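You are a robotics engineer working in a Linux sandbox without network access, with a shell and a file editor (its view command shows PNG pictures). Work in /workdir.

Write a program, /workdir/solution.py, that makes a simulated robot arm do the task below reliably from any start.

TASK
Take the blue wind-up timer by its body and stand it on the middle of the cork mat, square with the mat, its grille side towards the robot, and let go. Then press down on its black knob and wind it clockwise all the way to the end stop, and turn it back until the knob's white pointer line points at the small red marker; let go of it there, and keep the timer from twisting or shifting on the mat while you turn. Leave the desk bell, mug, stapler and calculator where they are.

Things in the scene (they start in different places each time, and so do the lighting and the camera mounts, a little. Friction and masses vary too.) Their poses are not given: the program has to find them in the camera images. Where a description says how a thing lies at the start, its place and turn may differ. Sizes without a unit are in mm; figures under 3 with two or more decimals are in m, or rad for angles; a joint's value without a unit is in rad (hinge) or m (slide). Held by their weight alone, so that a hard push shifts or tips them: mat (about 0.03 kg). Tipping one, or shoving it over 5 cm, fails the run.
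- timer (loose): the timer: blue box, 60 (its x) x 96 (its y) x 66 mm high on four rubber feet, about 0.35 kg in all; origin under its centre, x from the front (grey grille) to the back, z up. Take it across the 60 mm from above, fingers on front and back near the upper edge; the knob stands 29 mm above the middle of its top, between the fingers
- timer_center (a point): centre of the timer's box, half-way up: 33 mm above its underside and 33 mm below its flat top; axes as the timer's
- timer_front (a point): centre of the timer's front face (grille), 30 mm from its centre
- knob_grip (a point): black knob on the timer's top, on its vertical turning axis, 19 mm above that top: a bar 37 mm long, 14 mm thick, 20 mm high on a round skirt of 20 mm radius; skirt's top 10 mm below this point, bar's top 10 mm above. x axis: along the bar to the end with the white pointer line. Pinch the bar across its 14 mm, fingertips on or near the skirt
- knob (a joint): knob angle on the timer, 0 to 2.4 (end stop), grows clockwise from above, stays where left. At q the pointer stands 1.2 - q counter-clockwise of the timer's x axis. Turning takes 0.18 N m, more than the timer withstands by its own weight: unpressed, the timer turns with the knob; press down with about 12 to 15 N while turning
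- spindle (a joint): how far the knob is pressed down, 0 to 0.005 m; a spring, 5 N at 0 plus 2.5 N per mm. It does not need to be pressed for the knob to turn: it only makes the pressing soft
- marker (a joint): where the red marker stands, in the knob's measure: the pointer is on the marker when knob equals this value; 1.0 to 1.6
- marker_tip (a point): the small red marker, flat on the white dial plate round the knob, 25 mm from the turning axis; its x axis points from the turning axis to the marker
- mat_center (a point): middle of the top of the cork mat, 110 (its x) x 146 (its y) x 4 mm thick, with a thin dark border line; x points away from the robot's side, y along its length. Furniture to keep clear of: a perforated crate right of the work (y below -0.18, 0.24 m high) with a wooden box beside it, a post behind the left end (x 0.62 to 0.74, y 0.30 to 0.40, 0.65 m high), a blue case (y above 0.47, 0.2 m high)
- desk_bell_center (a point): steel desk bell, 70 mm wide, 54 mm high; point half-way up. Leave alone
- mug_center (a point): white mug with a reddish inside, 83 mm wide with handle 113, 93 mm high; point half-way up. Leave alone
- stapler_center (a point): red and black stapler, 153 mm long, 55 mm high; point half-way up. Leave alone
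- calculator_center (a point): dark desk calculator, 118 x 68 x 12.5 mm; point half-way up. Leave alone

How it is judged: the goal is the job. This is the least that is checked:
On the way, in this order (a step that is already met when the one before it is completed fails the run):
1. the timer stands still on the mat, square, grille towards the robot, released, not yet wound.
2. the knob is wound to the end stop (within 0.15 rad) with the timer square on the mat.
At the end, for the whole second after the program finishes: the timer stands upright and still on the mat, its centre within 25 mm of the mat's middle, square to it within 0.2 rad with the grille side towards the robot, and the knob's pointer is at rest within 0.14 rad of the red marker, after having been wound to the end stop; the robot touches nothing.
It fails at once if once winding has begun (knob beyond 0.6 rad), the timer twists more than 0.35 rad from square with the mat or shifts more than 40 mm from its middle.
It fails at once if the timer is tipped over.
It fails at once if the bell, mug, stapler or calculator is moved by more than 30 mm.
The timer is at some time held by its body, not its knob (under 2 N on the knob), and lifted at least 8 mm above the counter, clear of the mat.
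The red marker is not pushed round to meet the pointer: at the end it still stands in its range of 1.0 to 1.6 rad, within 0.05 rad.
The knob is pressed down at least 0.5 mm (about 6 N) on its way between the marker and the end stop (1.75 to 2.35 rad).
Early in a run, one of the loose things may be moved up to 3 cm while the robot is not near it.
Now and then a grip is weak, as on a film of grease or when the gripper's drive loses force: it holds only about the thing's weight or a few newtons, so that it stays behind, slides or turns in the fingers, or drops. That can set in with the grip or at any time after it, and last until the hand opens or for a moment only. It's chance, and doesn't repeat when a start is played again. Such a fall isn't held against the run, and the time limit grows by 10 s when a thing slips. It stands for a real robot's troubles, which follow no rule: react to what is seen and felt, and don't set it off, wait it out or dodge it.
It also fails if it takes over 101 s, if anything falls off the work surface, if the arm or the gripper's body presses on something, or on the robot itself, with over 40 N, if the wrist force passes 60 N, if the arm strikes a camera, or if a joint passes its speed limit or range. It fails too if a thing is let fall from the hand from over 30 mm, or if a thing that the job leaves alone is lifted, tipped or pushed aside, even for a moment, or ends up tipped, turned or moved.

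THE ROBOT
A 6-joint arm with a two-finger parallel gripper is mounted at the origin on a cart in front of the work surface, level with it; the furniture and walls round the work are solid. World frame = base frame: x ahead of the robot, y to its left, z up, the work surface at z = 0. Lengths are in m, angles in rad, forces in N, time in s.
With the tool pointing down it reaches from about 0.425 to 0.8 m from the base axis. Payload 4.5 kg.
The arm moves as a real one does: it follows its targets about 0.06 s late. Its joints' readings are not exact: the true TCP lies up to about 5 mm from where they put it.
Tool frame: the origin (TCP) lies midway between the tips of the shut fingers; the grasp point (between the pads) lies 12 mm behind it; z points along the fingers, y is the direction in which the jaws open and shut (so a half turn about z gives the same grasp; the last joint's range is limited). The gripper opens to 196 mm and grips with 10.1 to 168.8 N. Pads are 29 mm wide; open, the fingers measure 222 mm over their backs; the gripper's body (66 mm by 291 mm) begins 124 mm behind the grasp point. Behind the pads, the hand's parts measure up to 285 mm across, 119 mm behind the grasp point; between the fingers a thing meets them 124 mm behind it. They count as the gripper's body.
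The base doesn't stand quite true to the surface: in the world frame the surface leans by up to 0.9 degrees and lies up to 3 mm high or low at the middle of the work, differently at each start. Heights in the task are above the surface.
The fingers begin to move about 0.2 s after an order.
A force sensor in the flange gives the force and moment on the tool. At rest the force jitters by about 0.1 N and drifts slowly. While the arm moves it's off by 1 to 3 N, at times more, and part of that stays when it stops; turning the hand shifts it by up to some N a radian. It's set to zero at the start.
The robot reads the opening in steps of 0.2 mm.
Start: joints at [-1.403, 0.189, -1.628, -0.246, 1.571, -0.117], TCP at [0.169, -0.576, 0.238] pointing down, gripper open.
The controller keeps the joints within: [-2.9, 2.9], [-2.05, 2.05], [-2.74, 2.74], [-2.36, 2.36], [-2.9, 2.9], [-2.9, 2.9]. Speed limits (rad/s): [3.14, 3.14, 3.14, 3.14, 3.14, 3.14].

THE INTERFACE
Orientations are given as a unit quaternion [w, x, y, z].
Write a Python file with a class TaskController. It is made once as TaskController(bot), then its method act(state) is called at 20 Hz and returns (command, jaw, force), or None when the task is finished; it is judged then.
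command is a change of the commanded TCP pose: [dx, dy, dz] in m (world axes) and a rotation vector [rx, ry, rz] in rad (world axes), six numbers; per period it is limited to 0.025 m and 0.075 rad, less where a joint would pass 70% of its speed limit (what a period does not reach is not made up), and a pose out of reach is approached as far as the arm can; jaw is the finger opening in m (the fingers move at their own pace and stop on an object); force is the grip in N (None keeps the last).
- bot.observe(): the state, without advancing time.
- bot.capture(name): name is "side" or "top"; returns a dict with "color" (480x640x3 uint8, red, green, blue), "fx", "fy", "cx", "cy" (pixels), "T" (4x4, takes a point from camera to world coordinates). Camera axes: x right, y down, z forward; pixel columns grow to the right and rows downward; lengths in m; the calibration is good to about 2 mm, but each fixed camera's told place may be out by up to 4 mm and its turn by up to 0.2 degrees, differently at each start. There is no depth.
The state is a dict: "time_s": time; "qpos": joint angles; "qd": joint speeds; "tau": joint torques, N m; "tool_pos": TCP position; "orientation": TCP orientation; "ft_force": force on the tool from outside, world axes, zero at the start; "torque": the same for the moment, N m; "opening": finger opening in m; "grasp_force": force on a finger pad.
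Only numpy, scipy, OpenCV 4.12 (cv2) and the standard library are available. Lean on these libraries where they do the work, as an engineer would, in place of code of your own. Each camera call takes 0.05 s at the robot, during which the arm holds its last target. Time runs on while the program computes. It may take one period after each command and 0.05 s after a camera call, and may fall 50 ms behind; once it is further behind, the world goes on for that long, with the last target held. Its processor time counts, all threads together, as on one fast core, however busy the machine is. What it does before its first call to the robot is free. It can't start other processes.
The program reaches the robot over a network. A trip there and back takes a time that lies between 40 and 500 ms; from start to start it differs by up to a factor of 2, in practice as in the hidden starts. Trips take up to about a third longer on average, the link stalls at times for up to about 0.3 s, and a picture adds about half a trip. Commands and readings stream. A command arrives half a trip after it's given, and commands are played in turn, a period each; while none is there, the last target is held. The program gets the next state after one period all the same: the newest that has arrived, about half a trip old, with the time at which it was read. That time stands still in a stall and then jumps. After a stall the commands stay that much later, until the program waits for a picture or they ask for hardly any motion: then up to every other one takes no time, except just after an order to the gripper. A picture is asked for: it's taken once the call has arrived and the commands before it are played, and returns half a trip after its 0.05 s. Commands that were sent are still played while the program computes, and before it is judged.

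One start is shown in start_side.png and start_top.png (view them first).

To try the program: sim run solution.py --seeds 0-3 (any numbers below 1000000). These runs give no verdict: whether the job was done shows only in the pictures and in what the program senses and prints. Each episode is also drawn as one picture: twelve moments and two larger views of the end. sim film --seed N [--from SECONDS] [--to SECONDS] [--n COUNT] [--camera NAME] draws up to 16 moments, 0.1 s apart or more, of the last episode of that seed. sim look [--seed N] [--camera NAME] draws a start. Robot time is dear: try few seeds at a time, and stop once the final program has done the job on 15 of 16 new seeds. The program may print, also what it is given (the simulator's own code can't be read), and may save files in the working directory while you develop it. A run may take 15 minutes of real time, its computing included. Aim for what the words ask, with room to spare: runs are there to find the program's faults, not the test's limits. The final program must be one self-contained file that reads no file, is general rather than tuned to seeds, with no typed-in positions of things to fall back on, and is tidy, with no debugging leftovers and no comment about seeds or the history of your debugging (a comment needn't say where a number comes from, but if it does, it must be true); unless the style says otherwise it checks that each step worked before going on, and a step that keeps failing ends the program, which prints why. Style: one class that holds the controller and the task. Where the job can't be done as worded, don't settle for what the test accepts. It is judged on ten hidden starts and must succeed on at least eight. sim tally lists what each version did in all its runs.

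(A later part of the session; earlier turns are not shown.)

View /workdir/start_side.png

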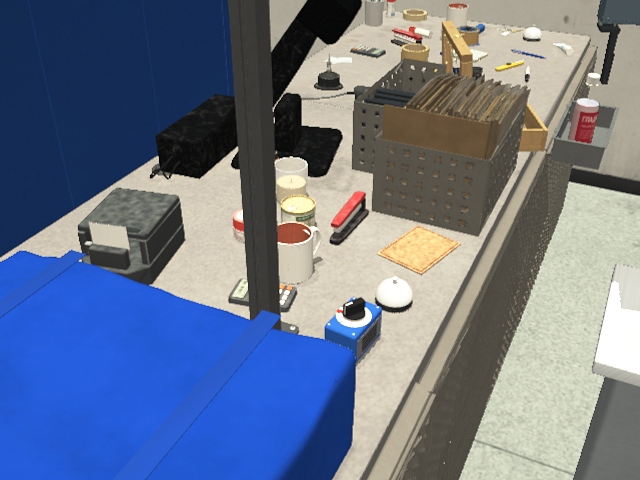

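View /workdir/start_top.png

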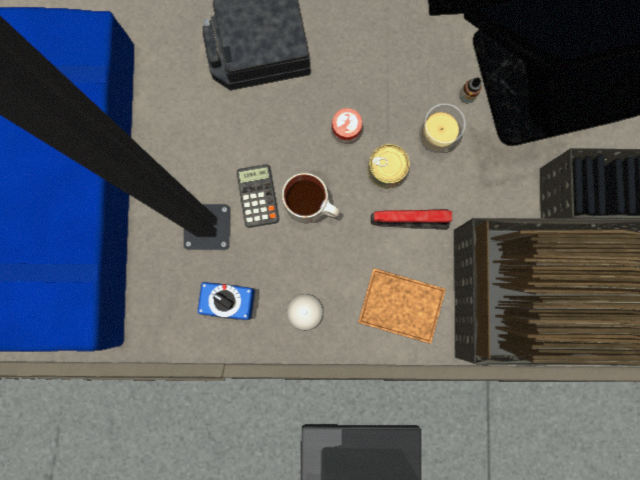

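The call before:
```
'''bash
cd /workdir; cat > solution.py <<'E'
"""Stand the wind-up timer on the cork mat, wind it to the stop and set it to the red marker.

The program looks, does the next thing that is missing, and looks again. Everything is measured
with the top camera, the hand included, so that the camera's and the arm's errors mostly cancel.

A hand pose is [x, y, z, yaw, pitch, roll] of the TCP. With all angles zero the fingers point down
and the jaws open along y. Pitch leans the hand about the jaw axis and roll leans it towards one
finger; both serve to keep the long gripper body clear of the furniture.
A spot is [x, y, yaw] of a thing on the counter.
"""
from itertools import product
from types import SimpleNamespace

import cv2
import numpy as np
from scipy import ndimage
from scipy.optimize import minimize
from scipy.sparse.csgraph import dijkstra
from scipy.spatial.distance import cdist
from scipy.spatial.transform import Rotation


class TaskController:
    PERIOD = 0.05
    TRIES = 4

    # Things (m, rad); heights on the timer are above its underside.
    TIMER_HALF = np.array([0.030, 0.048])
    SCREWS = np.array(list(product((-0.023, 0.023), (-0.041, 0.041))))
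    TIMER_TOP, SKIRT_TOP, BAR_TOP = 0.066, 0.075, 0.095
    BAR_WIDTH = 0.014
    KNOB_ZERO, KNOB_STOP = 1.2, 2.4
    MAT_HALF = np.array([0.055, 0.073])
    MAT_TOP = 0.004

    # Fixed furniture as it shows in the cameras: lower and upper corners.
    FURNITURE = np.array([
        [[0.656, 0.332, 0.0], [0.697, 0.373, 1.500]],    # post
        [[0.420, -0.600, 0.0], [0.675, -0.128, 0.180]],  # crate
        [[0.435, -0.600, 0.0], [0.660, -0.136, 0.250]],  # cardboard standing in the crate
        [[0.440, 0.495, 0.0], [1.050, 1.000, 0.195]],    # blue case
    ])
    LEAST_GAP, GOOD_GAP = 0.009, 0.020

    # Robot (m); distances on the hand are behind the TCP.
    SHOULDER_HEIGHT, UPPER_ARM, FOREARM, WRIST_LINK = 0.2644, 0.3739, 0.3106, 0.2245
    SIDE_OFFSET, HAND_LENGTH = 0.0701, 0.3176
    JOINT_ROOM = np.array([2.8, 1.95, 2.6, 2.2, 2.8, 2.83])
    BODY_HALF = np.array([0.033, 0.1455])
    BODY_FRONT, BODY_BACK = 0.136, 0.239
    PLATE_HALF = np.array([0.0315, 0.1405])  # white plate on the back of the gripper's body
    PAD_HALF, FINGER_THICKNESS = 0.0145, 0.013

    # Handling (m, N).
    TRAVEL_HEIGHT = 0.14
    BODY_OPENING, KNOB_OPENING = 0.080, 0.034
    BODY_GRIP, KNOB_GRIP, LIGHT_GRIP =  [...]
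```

View /workdir/z.png

View /workdir/z2.png

```text
0 [0.518  0.335  0.1587] [ 0.6006 -0.0054 -1.7636] 0.15 1.60 [  0.96   0.54 159.09] 0.09 0.05 True
1 [ 0.5449  0.0256 -0.0641] [ 0.5476  0.3968 -2.2451] 0.25 1.33 [  0.82   0.58 168.52] 0.07 0.05 True
2 [ 0.5159  0.3139 -0.3134] [0.5638 0.0745 0.5621] 0.34 1.29 [  0.82   0.5  161.62] 0.12 0.07 True
3 [ 0.5524  0.0628 -0.24  ] [0.6118 0.2267 0.7429] 0.20 1.28 [  0.74   0.47 135.27] 0.08 0.06 True
4 [ 0.5373  0.3389 -0.2267] [ 0.5881 -0.0508  2.095 ] 0.17 1.29 [  0.82   0.46 137.67] 0.08 0.05 True
5 [ 0.5575  0.0266 -0.3222] [ 0.5058  0.2976 -0.2613] 0.34 1.13 [  0.77   0.44 117.86] 0.08 0.05 True
6 [ 0.6569  0.2717 -0.1222] [ 0.5209  0.0881 -0.2615] 0.18 1.06 [  0.64   0.44 108.5 ] 0.08 0.04 True
7 [0.5005 0.0982 0.2285] [ 0.6179  0.2036 -1.6038] 0.22 1.27 [  0.85   0.46 118.36] 0.07 0.04 True
8 [ 0.6721  0.205  -0.0926] [0.5156 0.0917 2.7488] 0.03 1.23 [  0.81   0.43 107.35] 0.10 0.06 True
9 [0.5922 0.0587 0.2866] [ 0.5426  0.3898 -1.4942] 0.25 1.43 [  0.75   0.5  136.12] 0.09 0.05 True
10 [0.6116 0.3531 0.2351] [ 0.5086 -0.0456  0.4576] 0.12 1.17 [  0.67   0.42 152.86] 0.09 0.05 True
11 [ 0.5327  0.275  -0.262 ] [0.5037 0.1042 0.8643] 0.26 1.15 [  0.9    0.54 167.93] 0.09 0.05 True
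12 [ 0.5302  0.1297 -0.2735] [ 0.5774  0.3407 -0.3729] 0.33 1.38 [  0.77   0.47 132.62] 0.09 0.06 True
13 [ 0.563   0.0292 -0.3505] [ 0.5075  0.3179 -0.284 ] 0.31 1.01 [  0.73   0.43 143.47] 0.10 0.05 True
14 [0.6382 0.0515 0.1457] [ 0.5053  0.3677 -1.5672] -0.02 1.09 [  0.78   0.53 159.74] 0.10 0.06 True
15 [ 0.4994  0.2802 -0.1136] [ 0.49   -0.0056 -2.674 ] 0.26 1.23 [ 0.57  0.33 99.01] 0.09 0.06 True
16 [0.5727 0.0362 0.2434] [0.5089 0.1764 0.913 ] 0.19 1.47 [  0.9    0.47 134.15] 0.09 0.06 True
17 [0.563  0.3507 0.0776] [0.5495 0.0512 0.5523] 0.30 1.25 [  0.76   0.44 123.09] 0.10 0.05 True
18 [0.5038 0.0701 0.0482] [0.5218 0.3362 1.7644] 0.07 1.22 [  0.71   0.5  144.59] 0.08 0.04 True
19 [0.6155 0.119  0.022 ] [ 0.5274  0.3542 -0.7694] 0.17 1.27 [  0.76   0.5  127.89] 0.08 0.04 True
20 [0.554  0.0475 0.3431] [0.5537 0.3281 1.357 ] 0.21 1.28 [  0.96   0.48 157.24] 0.07 0.05 True
21 [ 0.5567  0.2574 -0.2722] [0.6188 0.0585 2.731 ] 0.18 1.46 [  0.64   0.47 131.61] 0.08 0.04 True
22 [0.495  0.0724 0.2325] [0.5965 0.2288 2.3153] 0.17 1.50 [  0.73   0.42 124.2 ] 0.12 0.07 True
23 [ 0.5403  0.2488 -0.1977] [0.6568 0.0456 1.8371] -0.01 1.51 [  0.91   0.54 149.79] 0.12 0.08 True
24 [ 0.5983 -0.0016 -0.2928] [0.5601 0.2563 2.3131] 0.28 1.44 [  0.8    0.49 107.56] 0.10 0.07 True
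25 [0.5121 0.1856 0.2016] [0.5671 0.0105 1.6008] 0.21 1.37 [  0.72   0.52 141.98] 0.11 0.07 True
26 [ 0.6209  0.2554 -0.236 ] [0.5786 0.0779 1.749 ] 0.11 1.44 [  0.71   0.47 119.7 ] 0.08 0.04 True
27 [ 0.5241  0.0191 -0.2126] [0.4786 0.3158 2.9622] 0.20 1.07 [  0.92   0.58 147.8 ] 0.11 0.08 True
28 [0.5858 0.3552 0.3022] [0.5282 0.0432 2.8714] 0.21 1.29 [  0.94   0.49 139.96] 0.10 0.07 True
29 [ 0.5108  0.2824 -0.0885] [ 0.5056  0.006  -0.2817] 0.33 1.37 [  0.92   0.53 150.88] 0.11 0.07 True
30 [ 0.5237  0.2962 -0.277 ] [ 0.5511  0.0429 -1.0856] 0.07 1.53 [  0.85   0.54 145.83] 0.07 0.04 True
31 [ 0.559  -0.0241 -0.2278] [0.5905 0.3018 3.019 ] 0.27 1.34 [  0.69   0.44 125.06] 0.08 0.04 True
32 [0.5526 0.0177 0.1185] [0.5657 0.2099 2.2775] 0.35 1.10 [  0.87   0.49 111.88] 0.08 0.05 True
33 [ 0.6236 -0.0017  0.0238] [0.5579 0.3329 2.5579] 0.20 1.13 [  0.95   0.55 138.85] 0.07 0.04 True
34 [0.5314 0.3096 0.2805] [0.5025 0.03   0.1825] 0.22 1.00 [  0.63   0.39 123.24] 0.07 0.05 True
35 [0.5512 0.0172 0.2822] [ 0.5021  0.1881 -2.3306] 0.10 1.57 [  0.67   0.4  129.95] 0.07 0.04 True
36 [0.5204 0.231  0.2565] [ 0.6118  0.1024 -0.9662] 0.10 1.24 [  0.7    0.46 120.61] 0.08 0.06 True
37 [ 0.512   0.032  -0.3059] [ 0.4939  0.1842 -1.4223] 0.02 1.19 [  0.77   0.45 129.68] 0.08 0.05 True
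38 [ 0.5605  0.2839 -0.0134] [ 0.5367 -0.0104  0.1541] 0.22 1.32 [  0.74   0.5  125.32] 0.07 0.05 True
39 [ 0.6052  0.0777 -0.1924] [0.5069 0.3912 2.9646] 0.29 1.48 [  0.86   0.43 132.52] 0.08 0.04 True
40 [ 0.643   0.005  -0.1189] [ 0.5658  0.3877 -1.1112] 0.12 1.22 [  0.75   0.41 126.55] 0.08 0.05 False
41 [0.4935 0.3815 0.0667] [ 0.6399  0.143  -2.0658] 0.08 1.49 [  0.57   0.4  128.3 ] 0.08 0.04 True
42 [0.5095 0.3224 0.1929] [0.5576 0.0026 0.2322] 0.12 1.29 [  0.67   0.36 115.95] 0.12 0.08 True
43 [ 0.5493  0.2779 -0.1642] [0.5305 0.0189 1.9715] 0.01 1.07 [  0.69   0.45 116.4 ] 0.11 0.06 True
44 [ 0.5185  0.2223 -0.1171] [ 0.5762 -0.0227 -0.7909] 0.10 1.59 [  0.94   0.55 148.32] 0.10 0.07 True
45 [0.5018 0.2014 0.065 ] [ 0.591   0.0121 -3.0125] 0.13 1.23 [  0.85   0.57 163.49] 0.11 0.06 True
46 [0.5589 0.2851 0.1877] [ 0.5662 -0.0244  0.1402] 0.22 1.31 [  0.82   0.49 131.01] 0.10 0.07 True
47 [0.5981 0.3807 0.2417] [0.538  0.1215 2.8027] 0.35 1.57 [  0.83   0.44 133.14] 0.12 0.07 True
48 [0.5677 0.2632 0.0161] [0.6156 0.1087 2.7667] 0.23 1.54 [  0.9    0.49 149.22] 0.10 0.07 True
49 [0.6044 0.3025 0.2671] [0.5866 0.0573 1.301 ] 0.28 1.07 [  0.77   0.53 127.4 ] 0.12 0.07 True
50 [0.486  0.3788 0.0346] [0.5761 0.0776 1.8033] 0.07 1.27 [  0.89   0.55 161.54] 0.10 0.06 True
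51 [0.6172 0.1101 0.1611] [0.5631 0.3231 1.9322] 0.14 1.07 [  0.69   0.44 106.68] 0.10 0.05 True
52 [ 0.5145  0.0515 -0.3422] [ 0.4911  0.2739 -0.7776] 0.06 1.45 [  0.89   0.53 163.79] 0.08 0.04 True
53 [0.5331 0.0162 0.1261] [0.5674 0.2008 2.3463] 0.32 1.31 [  0.91   0.55 158.51] 0.08 0.04 True
54 [ 0.5976  0.0508 -0.2627] [ 0.539   0.2192 -2.8502] 0.17 1.57 [  0.57   0.42 111.6 ] 0.10 0.07 True
55 [0.5634 0.0165 0.3125] [0.5392 0.3319 1.4706] 0.25 1.36 [  0.79   0.56 132.42] 0.10 0.07 True
56 [ 0.4961  0.2914 -0.1   ] [ 0.5297 -0.0188 -3.0303] 0.21 1.24 [  0.95   0.54 159.63] 0.11 0.07 True
57 [0.5626 0.3157 0.1501] [ 0.617   0.1194 -0.055 ] 0.27 1.13 [  0.82   0.51 139.44] 0.11 0.07 True
58 [ 0.5327  0.0029 -0.2516] [0.5102 0.38   2.7235] 0.31 1.10 [  0.68   0.52 120.03] 0.11 0.07 True
59 [ 0.5529 -0.0037  0.3286] [ 0.603   0.2154 -2.0698] 0.08 1.03 [  0.8    0.45 134.71] 0.09 0.06 True
60 [0.5213 0.0716 0.3397] [ 0.486   0.3443 -1.9586] 0.29 1.60 [  0.67   0.51 134.11] 0.11 0.07 True
61 [0.5556 0.0207 0.3087] [0.4594 0.3762 3.0352] 0.31 1.30 [  0.75   0.43 131.84] 0.11 0.06 True
62 [0.587  0.0125 0.259 ] [ 0.5635  0.3032 -0.2953] 0.16 1.36 [  0.86   0.53 138.39] 0.08 0.04 True
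63 [ 0.5421  0.0401 -0.1513] [0.5159 0.2879 0.0003] 0.02 1.59 [  0.75   0.5  138.82] 0.07 0.04 True
64 [0.5088 0.0483 0.0835] [ 0.6407  0.1747 -0.6204] -0.02 1.28 [  0.68   0.41 115.52] 0.06 0.04 True
65 [ 0.5891  0.0118 -0.3234] [0.4809 0.3677 2.9059] 0.15 1.48 [  0.96   0.51 172.38] 0.07 0.04 True
66 [ 0.6047 -0.022  -0.0442] [ 0.5227  0.2684 -0.1546] 0.30 1.39 [  0.73   0.49 130.17] 0.07 0.04 True
67 [ 0.5952  0.0796 -0.1063] [0.5669 0.3153 2.8459] 0.22 1.48 [  0.82   0.55 139.84] 0.07 0.05 True
68 [0.5615 0.3079 0.0115] [0.5362 0.0301 0.15  ] 0.04 1.13 [  0.73   0.49 152.26] 0.06 0.04 True
69 [ 0.5348  0.2651 -0.0443] [ 0.5366 -0.0283 -0.6392] 0.06 1.28 [  0.73   0.5  123.24] 0.08 0.06 True
70 [ 0.6087  0.2236 -0.1447] [ 0.5308  0.0114 -2.6256] 0.18 1.55 [  0.71   0.49 136.96] 0.11 0.08 True
71 [ 0.6072  0.2105 -0.2148] [ 0.5245  0.0296 -2.0403] 0.11 1.19 [  0.54   0.38 106.8 ] 0.11 0.06 True
72 [ 0.5608 -0.0308 -0.3154] [ 0.5451  0.2915 -0.4613] 0.16 1.29 [  0.6    0.51 130.73] 0.10 0.06 True
73 [ 0.6106  0.0149 -0.2336] [0.5614 0.3895 0.9435] 0.36 1.05 [  0.85   0.53 144.02] 0.10 0.06 True
74 [0.564  0.0074 0.1699] [0.5384 0.3046 0.1965] 0.21 1.12 [  1.01   0.56 162.98] 0.09 0.06 True
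75 [0.5735 0.2834 0.3087] [ 0.5032 -0.0438 -2.9899] -0.01 1.60 [  0.74   0.41 144.75] 0.09 0.06 True
76 [0.5872 0.3097 0.3278] [0.5048 0.1015 0.3213] 0.04 1.27 [  0.96   0.49 164.39] 0.10 0.06 True
77 [ 0.5161  0.0098 -0.2885] [0.5133 0.2991 2.6707] 0.26 1.05 [  1.01   0.58 159.68] 0.09 0.06 True
78 [ 0.5418  0.0402 -0.126 ] [0.603  0.2174 0.8369] 0.18 1.54 [  0.82   0.43 139.79] 0.11 0.07 True
79 [ 0.4973  0.0122 -0.0891] [ 0.5763  0.3927 -0.0103] 0.17 1.59 [  0.61   0.49 143.72] 0.10 0.05 True
[-0.0231 -0.0412]
[-0.0231  0.0411]
[ 0.0231 -0.0412]
[0.0231 0.0412]
[-0.0029  0.0038  0.    ]
   0.1448   0.1406   0.0338   0.0320
[-0.0033  0.0039  0.    ]
   0.1408   0.1409   0.0312   0.0317
[-0.0155  0.0041  0.    ]
   0.1404   0.1404   0.0315   0.0319
[-0.0064 -0.0079  0.    ]
   0.1402   0.1402   0.0310   0.0320
[-0.0041  0.0068  0.    ]
   0.1409   0.1411   0.0311   0.0319
[ WARN:0@28.990] global loadsave.cpp:1063 imwrite_ Unsupported depth image for selected encoder is fallbacked to CV_8U.
```

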